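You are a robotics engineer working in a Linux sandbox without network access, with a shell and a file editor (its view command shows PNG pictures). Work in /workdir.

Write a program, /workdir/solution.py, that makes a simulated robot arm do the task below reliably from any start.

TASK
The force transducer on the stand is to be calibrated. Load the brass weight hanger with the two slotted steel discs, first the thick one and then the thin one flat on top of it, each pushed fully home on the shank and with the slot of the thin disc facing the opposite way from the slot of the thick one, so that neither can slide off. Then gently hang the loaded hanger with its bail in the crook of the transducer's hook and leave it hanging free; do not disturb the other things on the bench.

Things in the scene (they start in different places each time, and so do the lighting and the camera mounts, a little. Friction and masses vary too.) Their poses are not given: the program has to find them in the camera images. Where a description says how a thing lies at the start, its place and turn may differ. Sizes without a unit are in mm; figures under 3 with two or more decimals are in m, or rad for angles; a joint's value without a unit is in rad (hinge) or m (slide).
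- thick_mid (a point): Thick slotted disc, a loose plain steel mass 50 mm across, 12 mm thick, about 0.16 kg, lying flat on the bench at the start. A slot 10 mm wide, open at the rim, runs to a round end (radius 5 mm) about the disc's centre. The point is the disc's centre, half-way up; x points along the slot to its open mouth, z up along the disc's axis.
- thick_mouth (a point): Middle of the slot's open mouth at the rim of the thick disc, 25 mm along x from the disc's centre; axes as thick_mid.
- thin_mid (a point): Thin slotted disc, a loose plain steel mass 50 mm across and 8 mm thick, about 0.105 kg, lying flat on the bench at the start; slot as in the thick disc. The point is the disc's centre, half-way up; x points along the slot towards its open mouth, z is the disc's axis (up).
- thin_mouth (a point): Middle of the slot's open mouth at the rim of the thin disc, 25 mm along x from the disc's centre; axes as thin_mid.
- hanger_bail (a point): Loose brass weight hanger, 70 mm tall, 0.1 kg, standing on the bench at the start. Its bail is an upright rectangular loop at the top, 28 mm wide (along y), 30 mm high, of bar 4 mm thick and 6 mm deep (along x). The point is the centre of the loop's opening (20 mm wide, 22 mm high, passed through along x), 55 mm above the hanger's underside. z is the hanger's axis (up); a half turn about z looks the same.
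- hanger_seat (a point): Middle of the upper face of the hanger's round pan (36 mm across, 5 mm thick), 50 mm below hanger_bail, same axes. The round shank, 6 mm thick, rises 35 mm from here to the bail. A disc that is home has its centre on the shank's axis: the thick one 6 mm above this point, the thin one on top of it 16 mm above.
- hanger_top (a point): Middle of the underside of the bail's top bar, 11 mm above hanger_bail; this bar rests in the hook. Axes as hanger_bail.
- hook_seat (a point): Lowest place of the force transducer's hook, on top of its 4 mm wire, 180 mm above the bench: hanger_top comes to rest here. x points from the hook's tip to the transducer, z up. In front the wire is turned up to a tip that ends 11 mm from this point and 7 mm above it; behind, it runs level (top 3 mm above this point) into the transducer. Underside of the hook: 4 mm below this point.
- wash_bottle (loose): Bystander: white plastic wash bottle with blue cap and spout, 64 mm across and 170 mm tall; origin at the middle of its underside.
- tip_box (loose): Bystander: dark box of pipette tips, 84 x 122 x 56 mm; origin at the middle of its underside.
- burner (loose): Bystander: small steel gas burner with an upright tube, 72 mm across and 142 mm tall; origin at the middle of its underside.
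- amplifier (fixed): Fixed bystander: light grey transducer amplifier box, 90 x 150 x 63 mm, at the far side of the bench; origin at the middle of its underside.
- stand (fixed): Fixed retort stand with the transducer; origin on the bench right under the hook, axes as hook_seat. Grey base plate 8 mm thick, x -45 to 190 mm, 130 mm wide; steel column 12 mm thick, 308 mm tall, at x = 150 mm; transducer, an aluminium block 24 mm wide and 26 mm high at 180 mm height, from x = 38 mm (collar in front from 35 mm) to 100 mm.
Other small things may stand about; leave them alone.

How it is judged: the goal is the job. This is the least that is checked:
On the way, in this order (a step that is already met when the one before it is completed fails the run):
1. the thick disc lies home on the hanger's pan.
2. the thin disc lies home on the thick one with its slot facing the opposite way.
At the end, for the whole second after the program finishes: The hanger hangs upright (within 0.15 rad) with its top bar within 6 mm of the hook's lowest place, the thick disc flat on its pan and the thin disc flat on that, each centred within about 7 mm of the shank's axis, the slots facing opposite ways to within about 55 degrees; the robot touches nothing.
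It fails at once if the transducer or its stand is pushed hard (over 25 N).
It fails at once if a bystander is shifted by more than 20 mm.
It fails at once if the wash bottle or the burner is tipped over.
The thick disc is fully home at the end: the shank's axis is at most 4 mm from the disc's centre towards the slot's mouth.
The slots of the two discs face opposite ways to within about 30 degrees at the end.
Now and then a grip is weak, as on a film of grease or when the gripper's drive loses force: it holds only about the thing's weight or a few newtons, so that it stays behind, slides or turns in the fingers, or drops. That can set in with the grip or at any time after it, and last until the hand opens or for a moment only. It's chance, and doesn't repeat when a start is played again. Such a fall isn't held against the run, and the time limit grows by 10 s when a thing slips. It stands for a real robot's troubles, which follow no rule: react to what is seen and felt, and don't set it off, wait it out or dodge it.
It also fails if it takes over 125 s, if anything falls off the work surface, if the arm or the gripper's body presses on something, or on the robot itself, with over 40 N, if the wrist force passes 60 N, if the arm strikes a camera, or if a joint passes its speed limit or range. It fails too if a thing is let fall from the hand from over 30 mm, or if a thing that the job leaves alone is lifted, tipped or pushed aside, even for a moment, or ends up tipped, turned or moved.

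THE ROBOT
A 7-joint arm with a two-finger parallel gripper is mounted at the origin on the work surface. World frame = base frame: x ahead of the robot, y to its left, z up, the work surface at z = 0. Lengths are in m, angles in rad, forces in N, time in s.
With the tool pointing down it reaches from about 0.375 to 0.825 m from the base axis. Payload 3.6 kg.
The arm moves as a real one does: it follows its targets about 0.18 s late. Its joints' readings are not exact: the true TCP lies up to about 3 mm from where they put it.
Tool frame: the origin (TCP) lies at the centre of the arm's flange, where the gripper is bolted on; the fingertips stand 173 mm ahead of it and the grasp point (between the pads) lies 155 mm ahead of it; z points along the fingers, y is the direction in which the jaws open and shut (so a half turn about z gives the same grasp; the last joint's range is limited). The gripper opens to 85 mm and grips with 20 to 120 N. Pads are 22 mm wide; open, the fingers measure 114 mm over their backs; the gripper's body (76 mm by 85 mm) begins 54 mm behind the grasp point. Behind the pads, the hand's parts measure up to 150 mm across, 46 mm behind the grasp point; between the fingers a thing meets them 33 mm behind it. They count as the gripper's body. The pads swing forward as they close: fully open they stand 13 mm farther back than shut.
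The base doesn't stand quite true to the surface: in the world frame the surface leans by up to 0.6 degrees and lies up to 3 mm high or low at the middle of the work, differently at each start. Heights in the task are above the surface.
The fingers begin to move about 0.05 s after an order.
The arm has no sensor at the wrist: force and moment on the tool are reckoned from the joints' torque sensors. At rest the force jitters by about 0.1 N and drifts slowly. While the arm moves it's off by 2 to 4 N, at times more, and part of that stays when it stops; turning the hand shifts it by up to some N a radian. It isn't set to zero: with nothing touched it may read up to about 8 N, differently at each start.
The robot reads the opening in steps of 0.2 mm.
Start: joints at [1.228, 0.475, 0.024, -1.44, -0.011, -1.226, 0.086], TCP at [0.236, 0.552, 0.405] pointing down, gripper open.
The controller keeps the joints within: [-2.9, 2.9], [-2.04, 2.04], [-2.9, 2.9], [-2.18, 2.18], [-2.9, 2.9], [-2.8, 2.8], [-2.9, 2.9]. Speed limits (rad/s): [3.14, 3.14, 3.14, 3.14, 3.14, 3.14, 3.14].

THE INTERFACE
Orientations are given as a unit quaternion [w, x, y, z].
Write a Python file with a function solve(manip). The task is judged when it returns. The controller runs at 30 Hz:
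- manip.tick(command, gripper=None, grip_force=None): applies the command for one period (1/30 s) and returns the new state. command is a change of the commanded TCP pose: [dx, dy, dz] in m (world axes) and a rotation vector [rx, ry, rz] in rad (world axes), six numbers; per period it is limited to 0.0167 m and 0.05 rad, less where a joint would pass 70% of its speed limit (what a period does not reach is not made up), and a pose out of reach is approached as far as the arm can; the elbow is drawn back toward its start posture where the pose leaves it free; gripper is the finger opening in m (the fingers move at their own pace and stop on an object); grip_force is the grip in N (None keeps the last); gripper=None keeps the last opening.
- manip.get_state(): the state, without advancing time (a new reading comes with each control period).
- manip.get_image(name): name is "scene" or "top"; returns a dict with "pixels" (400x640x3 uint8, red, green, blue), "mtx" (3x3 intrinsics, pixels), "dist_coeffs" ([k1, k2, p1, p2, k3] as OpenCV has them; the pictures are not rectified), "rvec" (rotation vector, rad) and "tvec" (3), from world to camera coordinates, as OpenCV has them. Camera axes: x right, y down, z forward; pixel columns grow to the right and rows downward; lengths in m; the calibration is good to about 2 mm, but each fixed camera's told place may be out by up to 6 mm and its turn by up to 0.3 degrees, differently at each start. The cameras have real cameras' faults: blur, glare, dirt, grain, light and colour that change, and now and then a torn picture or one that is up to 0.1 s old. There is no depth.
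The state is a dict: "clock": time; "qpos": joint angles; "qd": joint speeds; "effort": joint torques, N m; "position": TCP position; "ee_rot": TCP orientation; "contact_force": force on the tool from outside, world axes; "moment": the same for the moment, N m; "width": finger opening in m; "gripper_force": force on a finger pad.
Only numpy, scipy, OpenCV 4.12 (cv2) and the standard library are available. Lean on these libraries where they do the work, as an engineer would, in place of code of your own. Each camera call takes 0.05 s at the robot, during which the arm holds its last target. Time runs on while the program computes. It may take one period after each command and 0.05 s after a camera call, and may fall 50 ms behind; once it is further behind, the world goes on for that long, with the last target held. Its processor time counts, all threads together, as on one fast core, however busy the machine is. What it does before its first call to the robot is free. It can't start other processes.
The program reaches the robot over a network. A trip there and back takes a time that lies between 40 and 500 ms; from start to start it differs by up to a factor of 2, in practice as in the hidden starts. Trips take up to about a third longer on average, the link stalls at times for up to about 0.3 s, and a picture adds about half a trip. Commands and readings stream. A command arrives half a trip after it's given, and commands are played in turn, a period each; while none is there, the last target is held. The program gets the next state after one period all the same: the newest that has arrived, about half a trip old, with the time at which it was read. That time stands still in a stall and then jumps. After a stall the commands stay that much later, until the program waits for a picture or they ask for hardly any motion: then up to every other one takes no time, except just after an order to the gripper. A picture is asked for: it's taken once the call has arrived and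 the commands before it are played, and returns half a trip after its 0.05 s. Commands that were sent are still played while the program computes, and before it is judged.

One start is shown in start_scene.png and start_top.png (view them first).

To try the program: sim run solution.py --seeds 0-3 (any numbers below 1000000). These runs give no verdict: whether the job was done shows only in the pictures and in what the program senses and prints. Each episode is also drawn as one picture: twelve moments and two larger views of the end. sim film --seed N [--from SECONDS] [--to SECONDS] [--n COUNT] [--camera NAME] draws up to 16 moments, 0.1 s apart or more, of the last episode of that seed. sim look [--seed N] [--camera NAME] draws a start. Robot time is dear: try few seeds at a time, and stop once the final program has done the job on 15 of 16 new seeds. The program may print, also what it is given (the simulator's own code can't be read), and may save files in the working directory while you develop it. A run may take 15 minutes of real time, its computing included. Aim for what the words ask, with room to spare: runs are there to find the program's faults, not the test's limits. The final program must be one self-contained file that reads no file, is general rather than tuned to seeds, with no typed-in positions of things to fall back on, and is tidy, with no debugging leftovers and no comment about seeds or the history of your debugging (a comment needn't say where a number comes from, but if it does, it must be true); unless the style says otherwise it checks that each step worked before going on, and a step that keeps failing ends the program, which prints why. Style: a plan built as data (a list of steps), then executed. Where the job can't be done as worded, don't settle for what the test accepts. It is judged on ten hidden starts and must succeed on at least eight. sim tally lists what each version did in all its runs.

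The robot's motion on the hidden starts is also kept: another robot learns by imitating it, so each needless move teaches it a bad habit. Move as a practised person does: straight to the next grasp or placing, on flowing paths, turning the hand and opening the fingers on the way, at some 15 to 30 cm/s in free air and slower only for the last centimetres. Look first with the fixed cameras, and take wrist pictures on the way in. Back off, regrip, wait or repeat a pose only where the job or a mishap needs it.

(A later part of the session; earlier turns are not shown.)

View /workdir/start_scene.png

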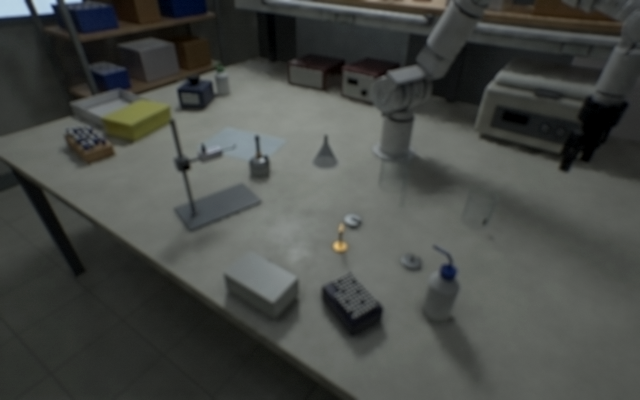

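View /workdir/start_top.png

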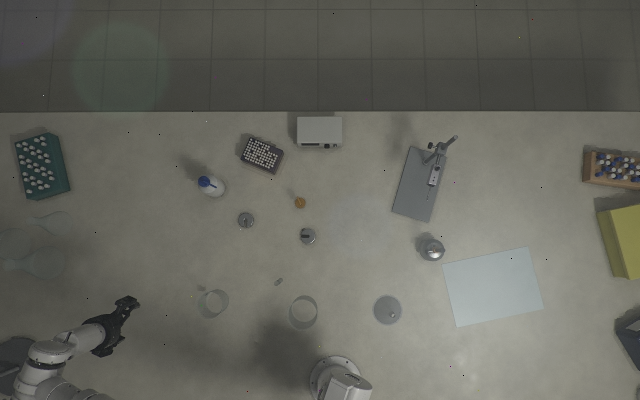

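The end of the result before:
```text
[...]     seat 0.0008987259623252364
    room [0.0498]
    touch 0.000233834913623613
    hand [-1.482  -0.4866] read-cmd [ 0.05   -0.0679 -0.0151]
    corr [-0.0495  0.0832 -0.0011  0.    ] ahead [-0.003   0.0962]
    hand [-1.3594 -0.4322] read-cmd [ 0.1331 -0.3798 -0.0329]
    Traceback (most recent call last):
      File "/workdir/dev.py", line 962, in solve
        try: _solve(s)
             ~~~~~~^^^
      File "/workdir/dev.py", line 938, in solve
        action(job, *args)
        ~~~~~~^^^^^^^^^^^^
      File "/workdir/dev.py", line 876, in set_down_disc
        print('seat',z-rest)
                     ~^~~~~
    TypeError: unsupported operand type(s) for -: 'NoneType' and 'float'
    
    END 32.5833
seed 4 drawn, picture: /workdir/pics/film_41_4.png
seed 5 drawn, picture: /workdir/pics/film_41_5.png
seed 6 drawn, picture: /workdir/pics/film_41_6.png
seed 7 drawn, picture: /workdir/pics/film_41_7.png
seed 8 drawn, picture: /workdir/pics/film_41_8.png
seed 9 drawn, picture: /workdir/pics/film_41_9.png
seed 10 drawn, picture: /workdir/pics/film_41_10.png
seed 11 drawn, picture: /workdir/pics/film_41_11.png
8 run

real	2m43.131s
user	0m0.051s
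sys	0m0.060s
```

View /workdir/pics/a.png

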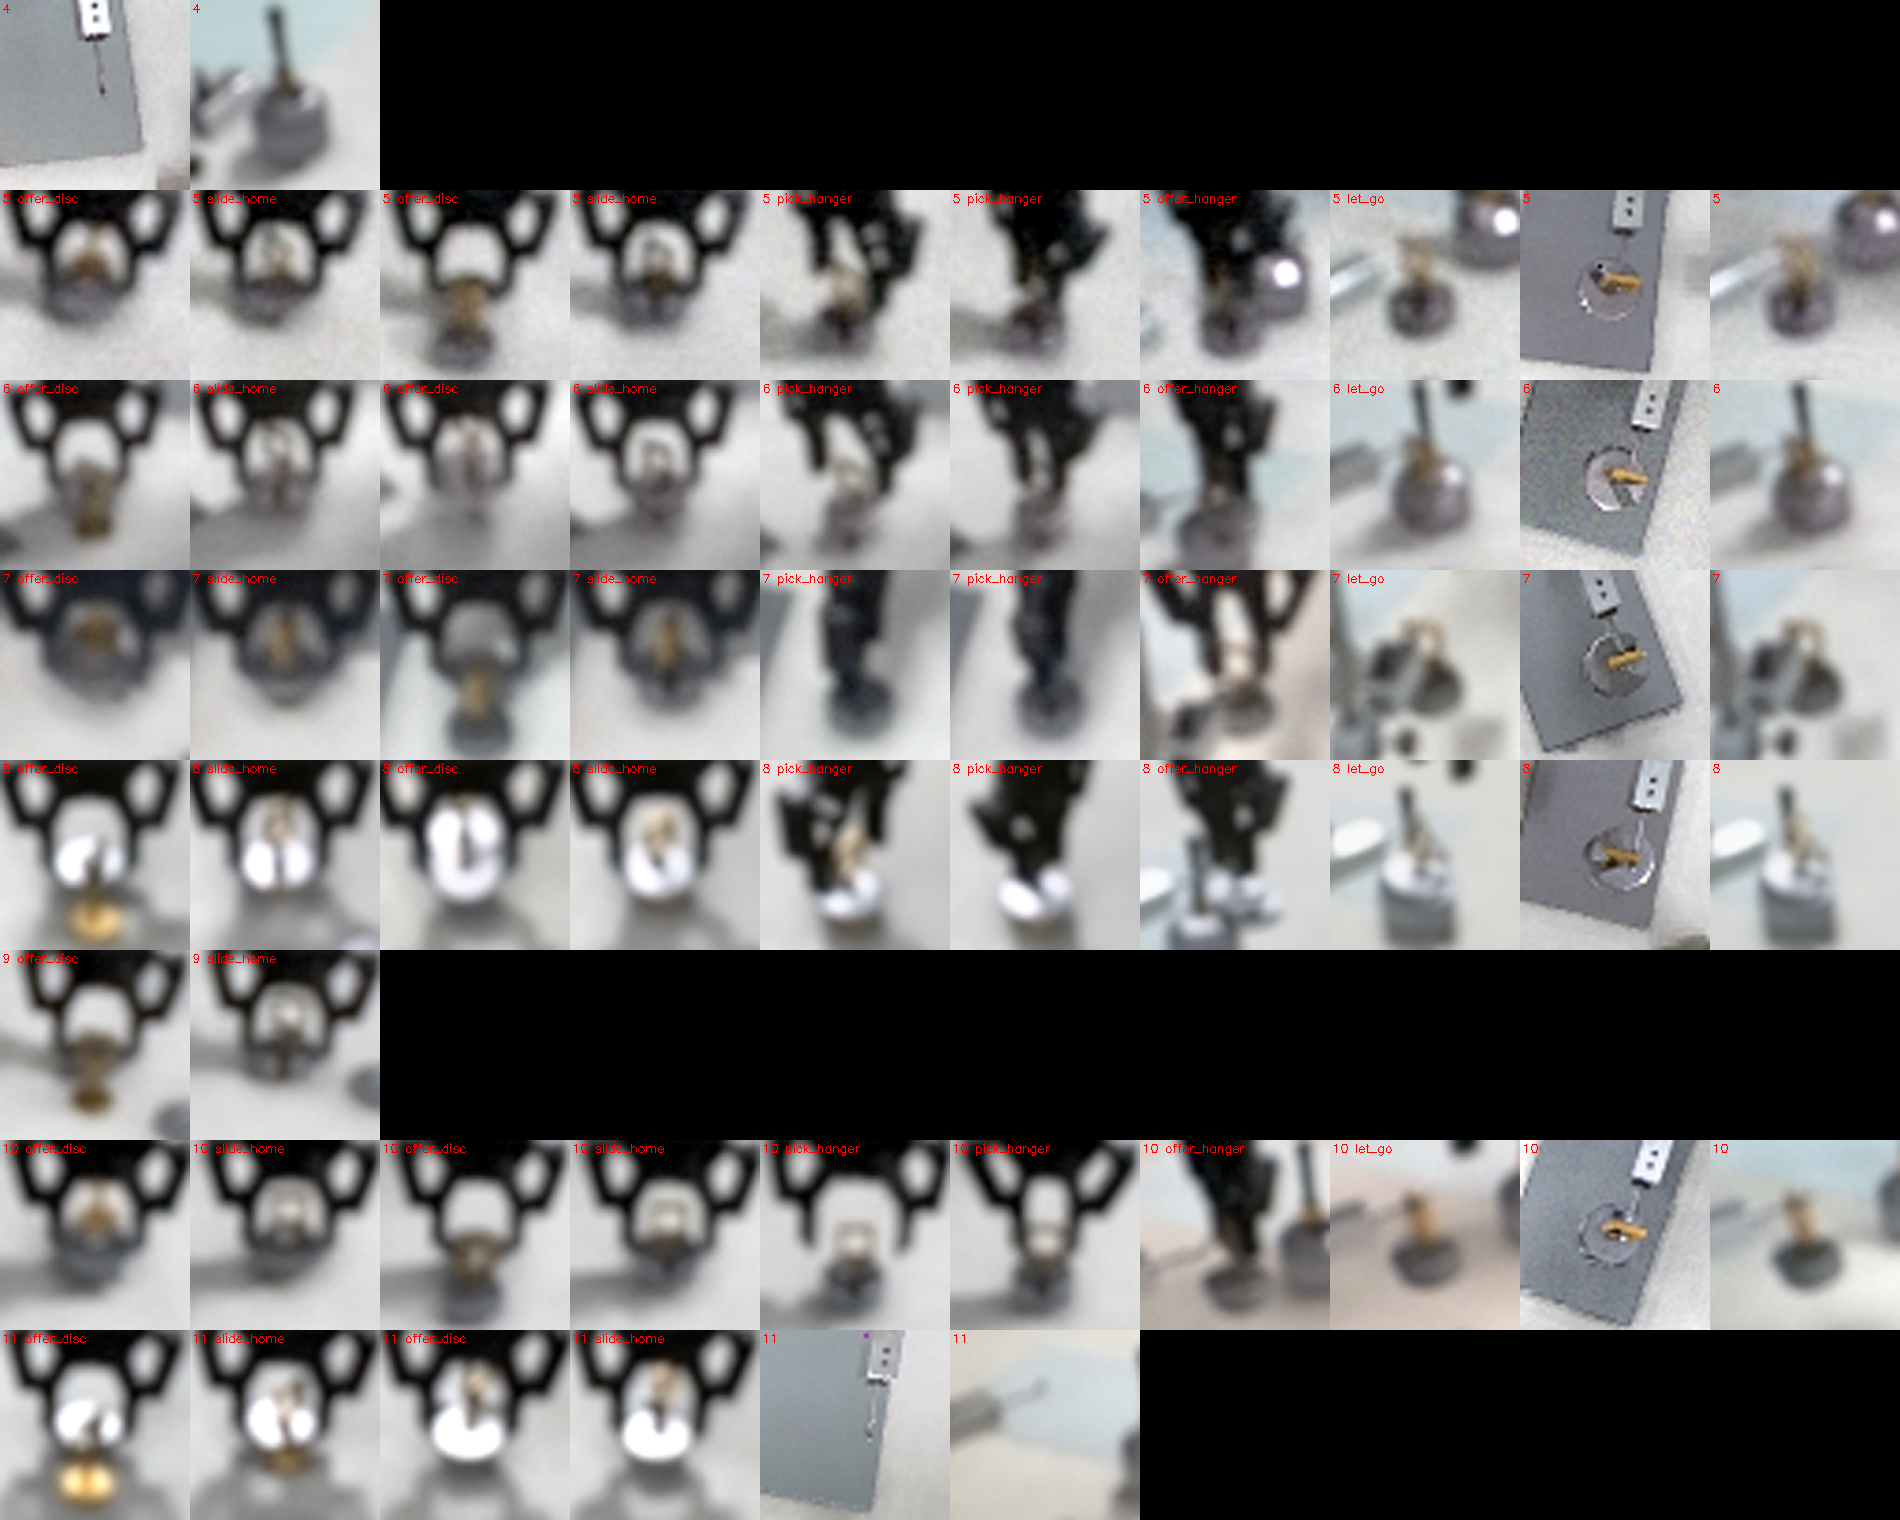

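```bash
cd /workdir; python3 tr.py 4 6.5 9.3 3; python3 tr.py 9 16 21 3;  python3 tr.py 8 22 35 6; sim film --seed 9 --from 15.5 --to 20.1 --n 12 --camera scene
```

```text
pick_disc 6.54 [515.5 221.5 167.3] [-0.3  0.7  3.1] [-2.6  0.1  1. ] 68.0 68.0 0.0
pick_disc 6.64 [515.5 221.5 170.5] [-0.3  0.7 -0.3] [-2.8  0.2  4.4] 68.0 68.0 1.6
pick_disc 6.74 [515.5 221.5 172.6] [-0.2  0.7 -2.4] [-2.3  0.1  8.3] 68.0 68.0 3.5
pick_disc 6.85 [515.5 221.5 174.9] [-0.2  0.7 -4.7] [-2.9  0.4 12.7] 68.0 68.0 5.8
pick_disc 6.95 [515.5 221.5 176.4] [-0.2  0.7 -6.3] [-4.2 -0.3 17.3] 68.0 68.0 8.1
pick_disc 7.05 [515.5 221.5 176.4] [-0.2  0.7 -6.3] [-5.2 -0.4 19.6] 65.1 68.0 9.2
pick_disc 7.16 [515.5 221.5 176.4] [-0.3  0.6 -6.1] [-0.9  0.2  2.9] 60.9 68.0 1.0
pick_disc 7.25 [515.5 221.5 176.4] [-0.4  0.6 -5.4] [-0.8  1.2  0.6] 56.6 68.0 0.0
pick_disc 7.35 [515.5 221.5 176.4] [-0.3  0.3 -3.5] [-1.2  2.8 -0.4] 52.3 68.0 0.0
pick_disc 7.46 [515.5 221.5 176.4] [-0.2  0.1 -1.5] [-2.1  1.8 -1.7] 48.0 66.9 0.0
pick_disc 7.56 [515.5 221.5 176.4] [-0.1  0.  -0.6] [-3.   2.2 -1.8] 35.0 62.7 0.0
pick_disc 7.64 [515.5 221.5 176.4] [ 0.1  0.  -0.2] [-3.1  2.1 -2.5] 35.0 58.9 0.0
pick_disc 7.76 [515.5 221.5 176.4] [ 0.1 -0.  -0.1] [-1.8  2.1 -3.5] 35.0 53.9 0.0
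pick_disc 7.86 [515.5 221.5 176.4] [0.1 0.1 0.1] [-1.5  3.1  1.1] 35.0 49.8 11.5
pick_disc 7.95 [515.5 221.5 176.4] [0.2 0.1 0.4] [-1.3  3.6  0.9] 35.0 48.6 40.9
pick_disc 8.05 [515.5 221.5 176.4] [0.1 0.  0.3] [-1.3  3.4  0.4] 35.0 48.6 42.8
offer_dis 8.16 [515.5 221.5 179.9] [-0.  -0.1 -3.7] [-0.9  3.2 -3.4] 35.0 49.8 4.7
offer_dis 8.26 [515.5 221.5 192.7] [ -0.   -0.1 -16.6] [-0.5  4.2 -2.2] 35.0 49.8 3.8
offer_dis 8.36 [515.5 221.5 214.7] [ -0.   -0.1 -38.6] [-0.9  4.1 -2.7] 35.0 49.8 3.7
offer_dis 8.45 [515.7 221.4 238.7] [ -0.3   0.1 -62.6] [-0.9  4.1 -3. ] 35.0 49.8 3.6
offer_dis 8.56 [517.5 219.8 254.7] [ -2.1   1.6 -78.4] [-0.7  3.4 -3.1] 35.0 49.8 3.6
offer_dis 8.66 [522.3 215.8 261. ] [ -6.8   5.6 -82.7] [-1.   0.7 -2.2] 35.0 49.8 3.2
offer_dis 8.74 [530.2 209.2 261.4] [-15.6  11.7 -77.2] [-3.3  1.6 -4.2] 35.0 49.8 1.6
offer_dis 8.82 [540.  200.9 261.4] [-26.4  19.5 -65.6] [-3.8 -1.1 -2.9] 35.0 40.2 0.0
offer_dis 8.93 [544.4 197.2 261.4] [-30.1  23.5 -43.6] [-2.6  0.5 -2. ] 35.0 35.1 0.0
 9.05 [544.4 197.2 262.8] [-29.   23.2 -22.4] [-3.7  0.5  0.1] 35.0 35.1 0.0
 9.14 [544.4 197.2 272.6] [-26.1  20.6 -20.4] [-1.7  2.4  1.7] 35.0 35.1 0.0
 9.24 [544.4 197.2 292.1] [-20.3  16.2 -34.1] [-2.2  1.  -0.2] 35.0 35.1 0.0
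set_down_ 16.43 [422.  103.9 182.3] [ 0.1 -0.   0.6] [-1.9 -1.8 -2.5] 35.0 48.6 41.9
set_down_ 16.53 [422.  103.9 181.2] [ 0.1 -0.   1.7] [-2.  -1.8 -2.5] 35.0 48.6 41.9
set_down_ 16.62 [422.  103.9 180.2] [ 0.1 -0.   2.7] [-1.7 -2.1 -2.4] 35.0 48.6 41.9
set_down_ 16.73 [422.  103.9 180.1] [0.1 0.  2.8] [-2.  -2.1 -2.4] 35.0 48.6 41.9
set_down_ 16.83 [422.  103.9 180. ] [0.1 0.  2.7] [-2.2 -2.3 -2.2] 35.0 48.6 41.9
set_down_ 16.94 [422.  103.9 179.5] [0.5 0.1 2.3] [-0.6 -2.3 -2. ] 35.0 48.6 41.9
set_down_ 17.04 [422.  103.9 179. ] [0.7 0.1 2. ] [-2.1 -3.  -3. ] 35.0 48.6 41.9
set_down_ 17.09 [422.  103.9 178.5] [0.8 0.1 2.3] [-2.5 -3.2 -2.7] 35.0 48.6 41.9
set_down_ 17.22 [422.  103.9 178. ] [0.9 0.2 2.4] [-2.2 -2.8 -3.5] 35.0 48.6 41.9
set_down_ 17.34 [422.  103.9 177.5] [0.9 0.2 2.4] [-2.  -3.  -3.3] 35.0 48.6 41.9
set_down_ 17.43 [422.  103.9 177. ] [0.6 0.1 2.5] [-1.3 -2.6 -1.7] 35.0 48.6 41.9
set_down_ 17.52 [422.  103.9 176.5] [0.4 0.1 2.5] [-1.2 -2.1 -0.7] 35.0 48.6 41.9
set_down_ 17.62 [422.  103.9 176. ] [0.3 0.  2.5] [-1.6 -1.9 -0.1] 35.0 48.6 41.9
set_down_ 17.74 [422.  103.9 178.3] [ 0.3  0.1 -0. ] [-2.7 -1.7 10. ] 35.0 48.6 42.8
set_down_ 17.81 [422.  103.9 178.3] [ 0.3  0.1 -0.1] [-4.3 -1.7 14.9] 50.7 48.6 43.3
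set_down_ 17.93 [422.  103.9 178.3] [ 0.3  0.1 -0.2] [-6.1 -1.7 21.8] 55.3 48.6 44.0
set_down_ 18.02 [422.  103.9 178.3] [ 0.5  0.6 -0.2] [-5.2 -3.5 26.1] 60.0 48.6 44.3
set_down_ 18.12 [422.  103.9 178.3] [ 0.6  0.7 -0.3] [-2.5 -3.  18.6] 60.0 49.0 35.3
set_down_ 18.24 [422.  103.9 178.3] [ 0.4  0.7 -0.7] [-1.4 -1.8  1.2] 60.0 53.4 0.0
pick_disc 18.34 [422.  104.2 181.8] [ 0.2  0.4 -4.3] [-1.6 -1.3 -0.9] 60.0 58.0 0.0
pick_disc 18.43 [421.7 105.7 194.1] [  0.3  -1.1 -16.5] [-2.  -2.  -0.8] 60.0 60.0 0.0
pick_disc 18.51 [421.  109.  214.7] [  0.9  -4.4 -37. ] [-1.6 -1.5 -1.2] 60.0 60.0 0.0
pick_disc 18.62 [420.  114.  231.7] [  1.9  -9.5 -54.1] [-1.  -1.3 -1.7] 60.2 60.0 0.0
pick_disc 18.73 [418.6 120.8 237.9] [  2.7 -16.9 -59.4] [-1.1 -0.6 -1.7] 61.7 60.0 0.0
pick_disc 18.81 [416.8 129.5 234.8] [  3.6 -27.2 -51.7] [-1.3 -2.5 -1.1] 63.1 60.0 0.0
pick_disc 18.93 [414.8 139.5 229.5] [  5.6 -34.8 -30.3] [-3.3 -1.4 -1.1] 64.5 60.0 0.0
pick_disc 19.02 [412.6 149.8 224. ] [  7.4 -41.2  -7.9] [-1.5 -4.1 -1.1] 66.0 60.9 0.0
pick_disc 19.13 [410.8 159.  219.2] [  8.2 -44.6   9.8] [-0.5 -2.1 -0.1] 67.4 62.5 0.0
pick_disc 19.23 [409.3 166.4 212.9] [  8.1 -44.8  20.6] [-1.2 -3.5 -1.5] 68.0 63.9 0.0
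pick_disc 19.33 [408.1 172.  201.3] [  8.1 -41.9  31.5] [-1.  -2.7 -0.5] 68.0 65.3 0.4
pick_disc 19.44 [407.3 175.9 185.5] [  6.6 -35.1  42.9] [-2.3 -3.5 -0.4] 68.0 66.7 0.0
pick_disc 19.52 [406.9 178.  173.7] [  5.3 -29.9  51.1] [-1.7 -2.7 -0.7] 68.0 67.8 0.4
pick_disc 19.63 [406.8 178.6 169. ] [  3.1 -19.9  49.3] [-2.4 -2.2  0.7] 68.0 68.0 0.4
pick_disc 19.72 [406.8 178.6 168.8] [  1.2 -12.6  42.6] [-3.4 -2.8 -0.6] 68.0 68.0 0.3
pick_disc 19.84 [406.8 178.6 168.8] [ 0.5 -5.2 28.1] [-3.5 -1.8 -1.8] 68.0 68.0 0.0
pick_disc 19.94 [406.8 178.6 168.8] [ 0.6 -0.4 16. ] [-2.9 -0.9 -2.9] 68.0 68.0 0.0
pick_disc 22.07 [655.8 174.4 172.5] [-0.1  1.3 -5.8] [ 2.7 -1.3  1.1] 56.6 68.0 0.0
pick_disc 22.27 [655.8 174.4 172.5] [-0.3 -0.1 -4.4] [ 1.  -0.1  1.6] 48.0 65.5 0.0
pick_disc 22.48 [655.8 174.4 172.5] [-0.  -0.1 -1.6] [3.6 0.9 0.1] 35.0 56.8 0.0
pick_disc 22.68 [655.8 174.4 172.5] [ 0.1 -0.  -0.2] [ 3.7 -0.1  0.5] 35.0 48.6 31.3
offer_dis 22.86 [655.8 174.4 172.9] [-0.   0.  -0.2] [ 2.5 -0.3  1. ] 35.0 48.2 41.3
offer_dis 23.07 [655.8 172.9 188.3] [  0.2   1.5 -14.9] [1.8 0.3 2.1] 35.0 48.2 41.3
offer_dis 23.27 [655.6 167.8 198.2] [  0.4   6.6 -24.2] [3.1 0.1 1.3] 35.0 48.2 41.3
offer_dis 23.47 [655.4 158.8 199.2] [  0.   15.  -22.8] [2.  0.  0.1] 35.0 48.2 41.4
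offer_dis 23.67 [655.1 147.4 200.4] [ 0.8 23.7 -8.4] [1.8 0.  1.3] 35.0 48.2 41.4
offer_dis 23.88 [654.9 135.9 201.6] [ 0.7 28.6 -4.2] [ 2.3 -0.3  0.2] 35.0 48.2 41.4
offer_dis 24.07 [654.6 124.3 202.9] [ 0.9 30.7 -1.8] [4.  1.  0.2] 35.0 48.2 41.4
offer_dis 24.27 [654.3 113.1 204.1] [ 1.  30.7  0.6] [2.1 1.1 1.1] 35.0 48.2 41.4
offer_dis 24.48 [654.1 104.8 205. ] [ 0.9 27.1  1.1] [0.4 0.6 2.6] 35.0 48.2 41.4
offer_dis 24.67 [654.  100.3 200.2] [ 0.8 20.7  7. ] [-0.2 -0.8 -0.6] 35.0 48.2 41.4
offer_dis 24.87 [654.   99.3 193.5] [ 0.6 11.5 14.8] [-0.6  0.5 -0.4] 35.0 48.2 41.4
offer_dis 25.06 [654.   99.3 193.5] [ 0.4  4.8 14.6] [-3.   0.8  0.6] 35.0 48.2 41.4
offer_dis 25.27 [654.   99.3 193.5] [1.9 1.6 8.7] [-0.8  2.4  1.5] 35.0 48.2 41.4
offer_dis 25.47 [654.   99.3 193.5] [0.6 0.5 2.5] [-2.1  3.   0.3] 35.0 48.2 41.4
offer_dis 25.66 [654.   99.3 193.5] [ 0.1  0.  -0.6] [-1.1  0.   0.2] 35.0 48.2 41.4
offer_dis 25.88 [654.   99.3 193.5] [-0.2 -0.1 -2.8] [-1.   1.5 -0.4] 35.0 48.2 41.4
offer_dis 26.06 [654.   99.3 193.5] [-0.  -0.1 -1.2] [-2.6  0.3  2. ] 35.0 49.5 11.9
offer_dis 26.27 [654.   99.3 193.5] [ 0.  -0.1 -0.3] [-1.7  1.1  0.5] 35.0 47.7 41.6
slide_hom 27.00 [653.6  99.  193.5] [ 0.4  0.1 -0. ] [-1.1  1.8  0.9] 35.0 47.7 41.6
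slide_hom 27.21 [651.5  97.8 193.5] [ 2.6  1.5 -0. ] [-1.1  1.6  1. ] 35.0 47.7 41.6
slide_hom 27.41 [648.5  96.  193.5] [ 4.9  3.1 -0.1] [-0.9  1.2  1.2] 35.0 47.7 41.6
slide_hom 27.61 [644.4  93.4 193.5] [ 7.2  4.5 -0. ] [-0.4  1.5  0.4] 35.0 47.7 41.6
slide_hom 27.80 [640.3  90.9 193.5] [ 8.6  5.3 -0. ] [-0.4  2.1 -0.1] 35.0 47.7 41.6
slide_hom 27.99 [635.5  87.8 193.5] [9.8 6.  0. ] [-1.2  2.1  1.3] 35.0 47.7 41.6
slide_hom 28.20 [630.5  84.7 193.5] [10.5  6.5 -0. ] [-1.2  0.2  0.5] 35.0 47.7 41.6
slide_hom 28.40 [625.5  81.6 193.5] [10.7  6.6  0. ] [-2.   2.2  0.8] 35.0 47.7 41.6
slide_hom 28.58 [620.6  78.5 193.5] [11.2  6.9  0. ] [-0.8  1.6 -0.2] 35.0 47.7 41.6
slide_hom 28.80 [615.9  75.5 193.5] [11.1  6.6  0.2] [-2.2  1.   0.5] 35.0 47.7 41.7
slide_hom 29.00 [612.6  73.4 193.5] [9.3 6.  0.5] [0.2 2.4 3. ] 35.0 47.7 42.0
slide_hom 29.18 [610.9  72.4 193.5] [6.4 4.3 0.4] [-0.3  1.7  4.4] 35.0 47.7 42.1
slide_hom 29.41 [610.6  72.2 193.5] [2.7 1.6 0.3] [0.6 1.8 3.9] 35.0 47.7 42.3
slide_hom 29.61 [610.6  72.2 193.5] [0.8 0.4 0.2] [-0.   0.9  6.2] 35.0 47.7 42.4
slide_hom 29.81 [610.6  72.2 193.5] [0.3 0.  0.2] [0.3 1.2 6.6] 35.0 47.7 42.4
set_down_ 30.40 [610.6  72.2 192.6] [ 0.2 -0.   1.2] [0.3 1.3 6.9] 35.0 47.7 42.4
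set_down_ 30.59 [610.6  72.2 190.9] [ 0.2 -0.   2.8] [0.2 1.1 7. ] 35.0 47.7 42.4
set_down_ 30.79 [610.6  72.2 190.7] [ 0.2 -0.1  2.8] [-0.9  0.8  9.3] 35.0 47.7 42.8
set_down_ 30.99 [610.6  72.2 193.2] [ 0.1 -0.1 -0.1] [-1.2  1.4 11.4] 46.7 47.7 43.2
set_down_ 31.21 [610.6  72.2 193.2] [ 0.1 -0.1 -0.3] [-1.8  1.7 13.9] 56.7 47.7 43.5
set_down_ 31.40 [610.6  72.2 193.2] [-0.1 -0.2 -0.6] [-1.1 -0.5  0.9] 60.0 51.1 0.0
pick_hang 31.61 [610.6  72.2 205. ] [ -0.5  -0.3 -12.7] [-0.9  1.   1.5] 60.0 60.0 0.0
pick_hang 31.82 [610.7  72.2 216.8] [ -0.3  -0.2 -23.7] [-0.4 -0.   0.6] 60.0 60.0 0.0
pick_hang 32.01 [610.9  72.4 216.8] [ -2.   -0.6 -14.7] [-0.6  0.5  0.6] 60.0 60.0 0.0
pick_hang 32.22 [611.4  72.7 216.8] [-1.3 -0.6 -2.3] [-1.8  1.4  2.2] 60.0 60.0 0.0
pick_hang 32.41 [612.2  73.3 216.8] [-0.9 -0.8  0. ] [-1.8 -1.1 -0.2] 60.0 60.0 0.0
pick_hang 32.62 [613.1  73.8 216.8] [ 0.  -0.8  1.2] [-2.8  1.2 -1.2] 60.0 60.0 0.0
pick_hang 32.82 [613.7  74.2 216.8] [ 0.  -0.9  1.2] [-0.3 -1.8  1.1] 60.0 60.0 0.0
pick_hang 33.02 [614.1  74.5 216.8] [ 0.5 -0.7  1.2] [-0.2  0.1  0.7] 60.0 60.0 0.0
pick_hang 33.21 [614.2  74.5 216.8] [ 1.3 -1.   1.3] [ 0.1 -0.1  0.6] 60.0 60.0 0.0
pick_hang 33.41 [614.2  74.5 216.8] [ 2.  -2.5  1.3] [ 0.  -0.   1.6] 60.0 60.0 0.0
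pick_hang 33.61 [614.2  74.5 216.8] [ 1.7 -4.6  1.1] [ 0.3 -1.5  2.2] 60.0 60.0 0.0
pick_hang 33.82 [614.2  74.5 216.8] [-0.1 -0.6  1. ] [ 1.1 -1.2  2.2] 60.0 60.0 0.0
pick_hang 34.01 [614.2  74.5 216.8] [-1.4  2.3  1.1] [ 1.  -2.1  1.9] 60.0 60.0 0.0
pick_hang 34.21 [614.2  74.5 216.8] [-0.6  1.8  0.9] [ 0.2 -1.3  1.3] 60.0 60.0 0.0
pick_hang 34.42 [614.2  74.5 216.8] [-0.1 -0.2  0.2] [-0.6  0.3  2.3] 60.0 60.0 0.0
picture: /workdir/pics/part_0_9.png
```

View /workdir/pics/part_0_9.png

```bash
cd /workdir; python3 - <<'E'
from solution import *
import pickle
np.set_printoptions(precision=3,suppress=True,linewidth=200)
log,pics=pickle.load(open('data/r9.pkl','rb'))
for n,p,g,s in log[-24:]:print(s['clock'],p,s['position'],heading(Rotation.from_quat(np.roll(s['ee_rot'],-1)).apply([1,0,0])).round(3),s['qpos'],s['contact_force'],s['gripper_force'])
print(pics[-1][4]['hanger'],pics[-1][4]['discs'])
E
```

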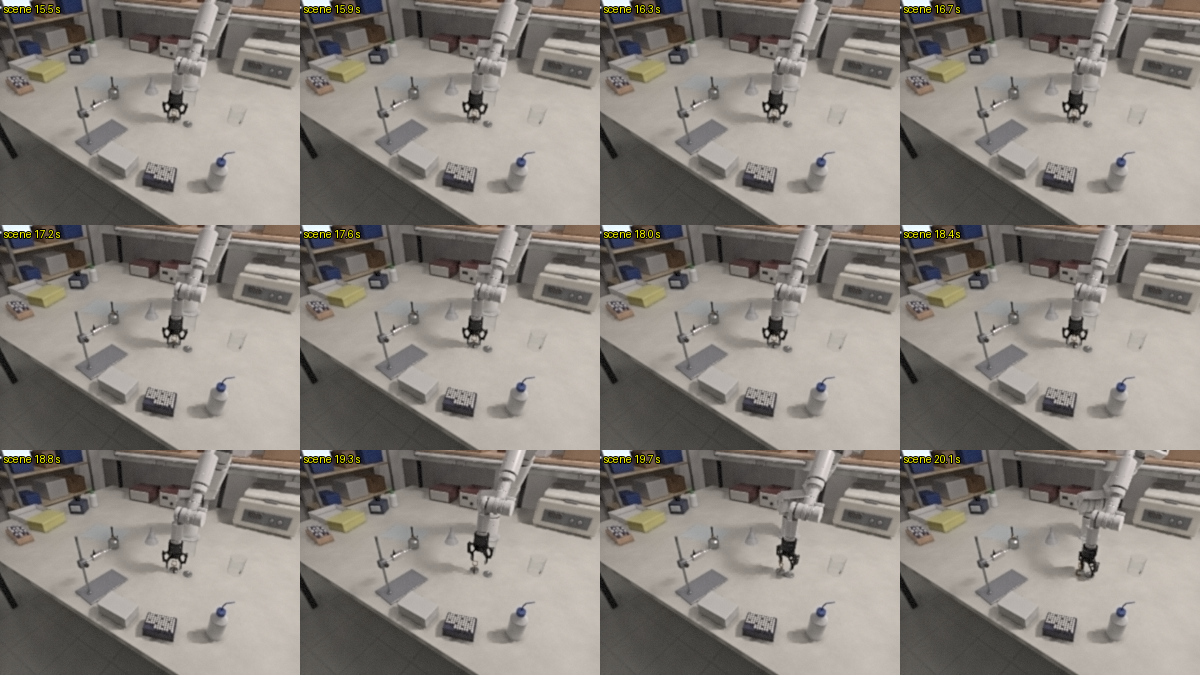

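```text
19.2333 [ 0.409  0.166  0.213 -0.31 ] [0.417 0.122 0.233] 0.191 [ 0.714  0.535 -0.435 -1.985  0.341 -0.694 -0.123] [-1.224 -3.546 -1.475] 0.0
19.2667 [ 0.409  0.168  0.21  -0.335] [0.417 0.124 0.234] 0.16 [ 0.725  0.537 -0.442 -1.982  0.348 -0.695 -0.092] [-1.106 -3.368 -0.334] 0.6647348863771185
19.3 [ 0.408  0.17   0.206 -0.357] [0.417 0.127 0.234] 0.124 [ 0.736  0.541 -0.45  -1.98   0.356 -0.695 -0.057] [-1.141 -4.42  -0.049] 0.6599754287162796
19.3333 [ 0.408  0.172  0.201 -0.377] [0.416 0.13  0.233] 0.085 [ 0.748  0.546 -0.457 -1.978  0.365 -0.693 -0.019] [-0.956 -2.731 -0.463] 0.43227255810052156
19.3667 [ 0.408  0.174  0.196 -0.395] [0.416 0.133 0.232] 0.046 [ 0.759  0.552 -0.464 -1.976  0.375 -0.693  0.019] [-2.168 -3.294 -2.031] 0.0
19.4 [ 0.408  0.175  0.191 -0.41 ] [0.415 0.137 0.23 ] 0.009 [ 0.771  0.558 -0.47  -1.974  0.384 -0.693  0.054] [-1.219 -3.471 -1.124] 0.49902529281098396
19.4417 [ 0.407  0.176  0.185 -0.423] [0.414 0.141 0.228] -0.038 [ 0.785  0.566 -0.479 -1.971  0.397 -0.693  0.1  ] [-2.336 -3.543 -0.373] 5.478152992566265e-05
19.4667 [ 0.407  0.177  0.181 -0.434] [0.413 0.143 0.227] -0.068 [ 0.794  0.571 -0.483 -1.97   0.404 -0.693  0.129] [-0.735 -3.453  1.003] 0.4304251805297099
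19.5 [ 0.407  0.177  0.177 -0.442] [0.413 0.147 0.226] -0.106 [ 0.804  0.577 -0.489 -1.968  0.414 -0.693  0.165] [-1.879 -1.831 -0.933] 0.022860509916426963
19.5167 [ 0.407  0.178  0.174 -0.448] [0.412 0.148 0.225] -0.124 [ 0.809  0.581 -0.492 -1.967  0.419 -0.693  0.183] [-1.704 -2.665 -0.698] 0.4015315078140702
19.5667 [ 0.407  0.178  0.171 -0.452] [0.411 0.153 0.222] -0.178 [ 0.824  0.59  -0.5   -1.964  0.433 -0.692  0.235] [-2.863 -3.883 -0.786] 0.5306798032233218
19.6 [ 0.407  0.179  0.17  -0.454] [0.411 0.156 0.22 ] -0.211 [ 0.833  0.597 -0.505 -1.962  0.441 -0.691  0.267] [-2.864 -2.892  1.23 ] 0.46700513921678066
19.6333 [ 0.407  0.179  0.169 -0.456] [0.41  0.159 0.218] -0.242 [ 0.841  0.603 -0.508 -1.961  0.45  -0.689  0.296] [-2.418 -2.168  0.727] 0.41542064398527145
19.6667 [ 0.407  0.179  0.169 -0.456] [0.409 0.162 0.216] -0.27 [ 0.848  0.61  -0.51  -1.96   0.459 -0.686  0.324] [-3.75  -1.648 -0.42 ] 0.33993023447692394
19.6917 [ 0.407  0.179  0.169 -0.456] [0.409 0.164 0.214] -0.29 [ 0.853  0.615 -0.511 -1.96   0.465 -0.684  0.342] [-2.845 -2.09  -0.663] 0.34986008766281884
19.7167 [ 0.407  0.179  0.169 -0.456] [0.408 0.166 0.211] -0.308 [ 0.857  0.621 -0.511 -1.96   0.472 -0.681  0.359] [-3.448 -2.803 -0.617] 0.31459070392884314
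19.7667 [ 0.407  0.179  0.169 -0.456] [0.407 0.17  0.206] -0.34 [ 0.864  0.633 -0.51  -1.96   0.485 -0.673  0.389] [-2.978 -2.102 -0.627] 0.342740019550547
19.8083 [ 0.407  0.179  0.169 -0.456] [0.407 0.172 0.201] -0.366 [ 0.865  0.643 -0.508 -1.96   0.496 -0.663  0.41 ] [-1.74  -2.812 -0.164] 0.0
19.8417 [ 0.407  0.179  0.169 -0.456] [0.407 0.173 0.197] -0.384 [ 0.864  0.652 -0.504 -1.96   0.504 -0.654  0.423] [-3.49  -1.834 -1.769] 0.0
19.875 [ 0.407  0.179  0.169 -0.456] [0.407 0.175 0.193] -0.399 [ 0.863  0.66  -0.5   -1.96   0.511 -0.646  0.435] [-1.137 -3.442 -1.8  ] 0.0
19.9 [ 0.407  0.179  0.169 -0.456] [0.407 0.176 0.19 ] -0.408 [ 0.863  0.666 -0.496 -1.96   0.517 -0.64   0.442] [-3.933 -2.045 -1.706] 0.0
19.9417 [ 0.407  0.179  0.169 -0.456] [0.407 0.178 0.185] -0.421 [ 0.861  0.675 -0.49  -1.961  0.524 -0.629  0.452] [-2.87  -0.85  -2.875] 0.0
19.975 [ 0.407  0.179  0.169 -0.456] [0.407 0.178 0.182] -0.426 [ 0.86   0.679 -0.487 -1.961  0.522 -0.628  0.46 ] [-12.452   1.047  45.434] 24.44414370227605
20.0 [ 0.407  0.179  0.182 -0.456] [0.407 0.178 0.181] -0.432 [ 0.859  0.681 -0.486 -1.962  0.523 -0.627  0.464] [-16.792   0.772  53.786] 28.166507750720484
[ 0.418  0.102 -0.   ] {'thick': (array([ 0.503,  0.372, -0.   ]), np.float64(1.7332922447092494), False), 'thin': (array([ 0.406,  0.178, -0.   ]), np.float64(2.685610178205364), False)}
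```

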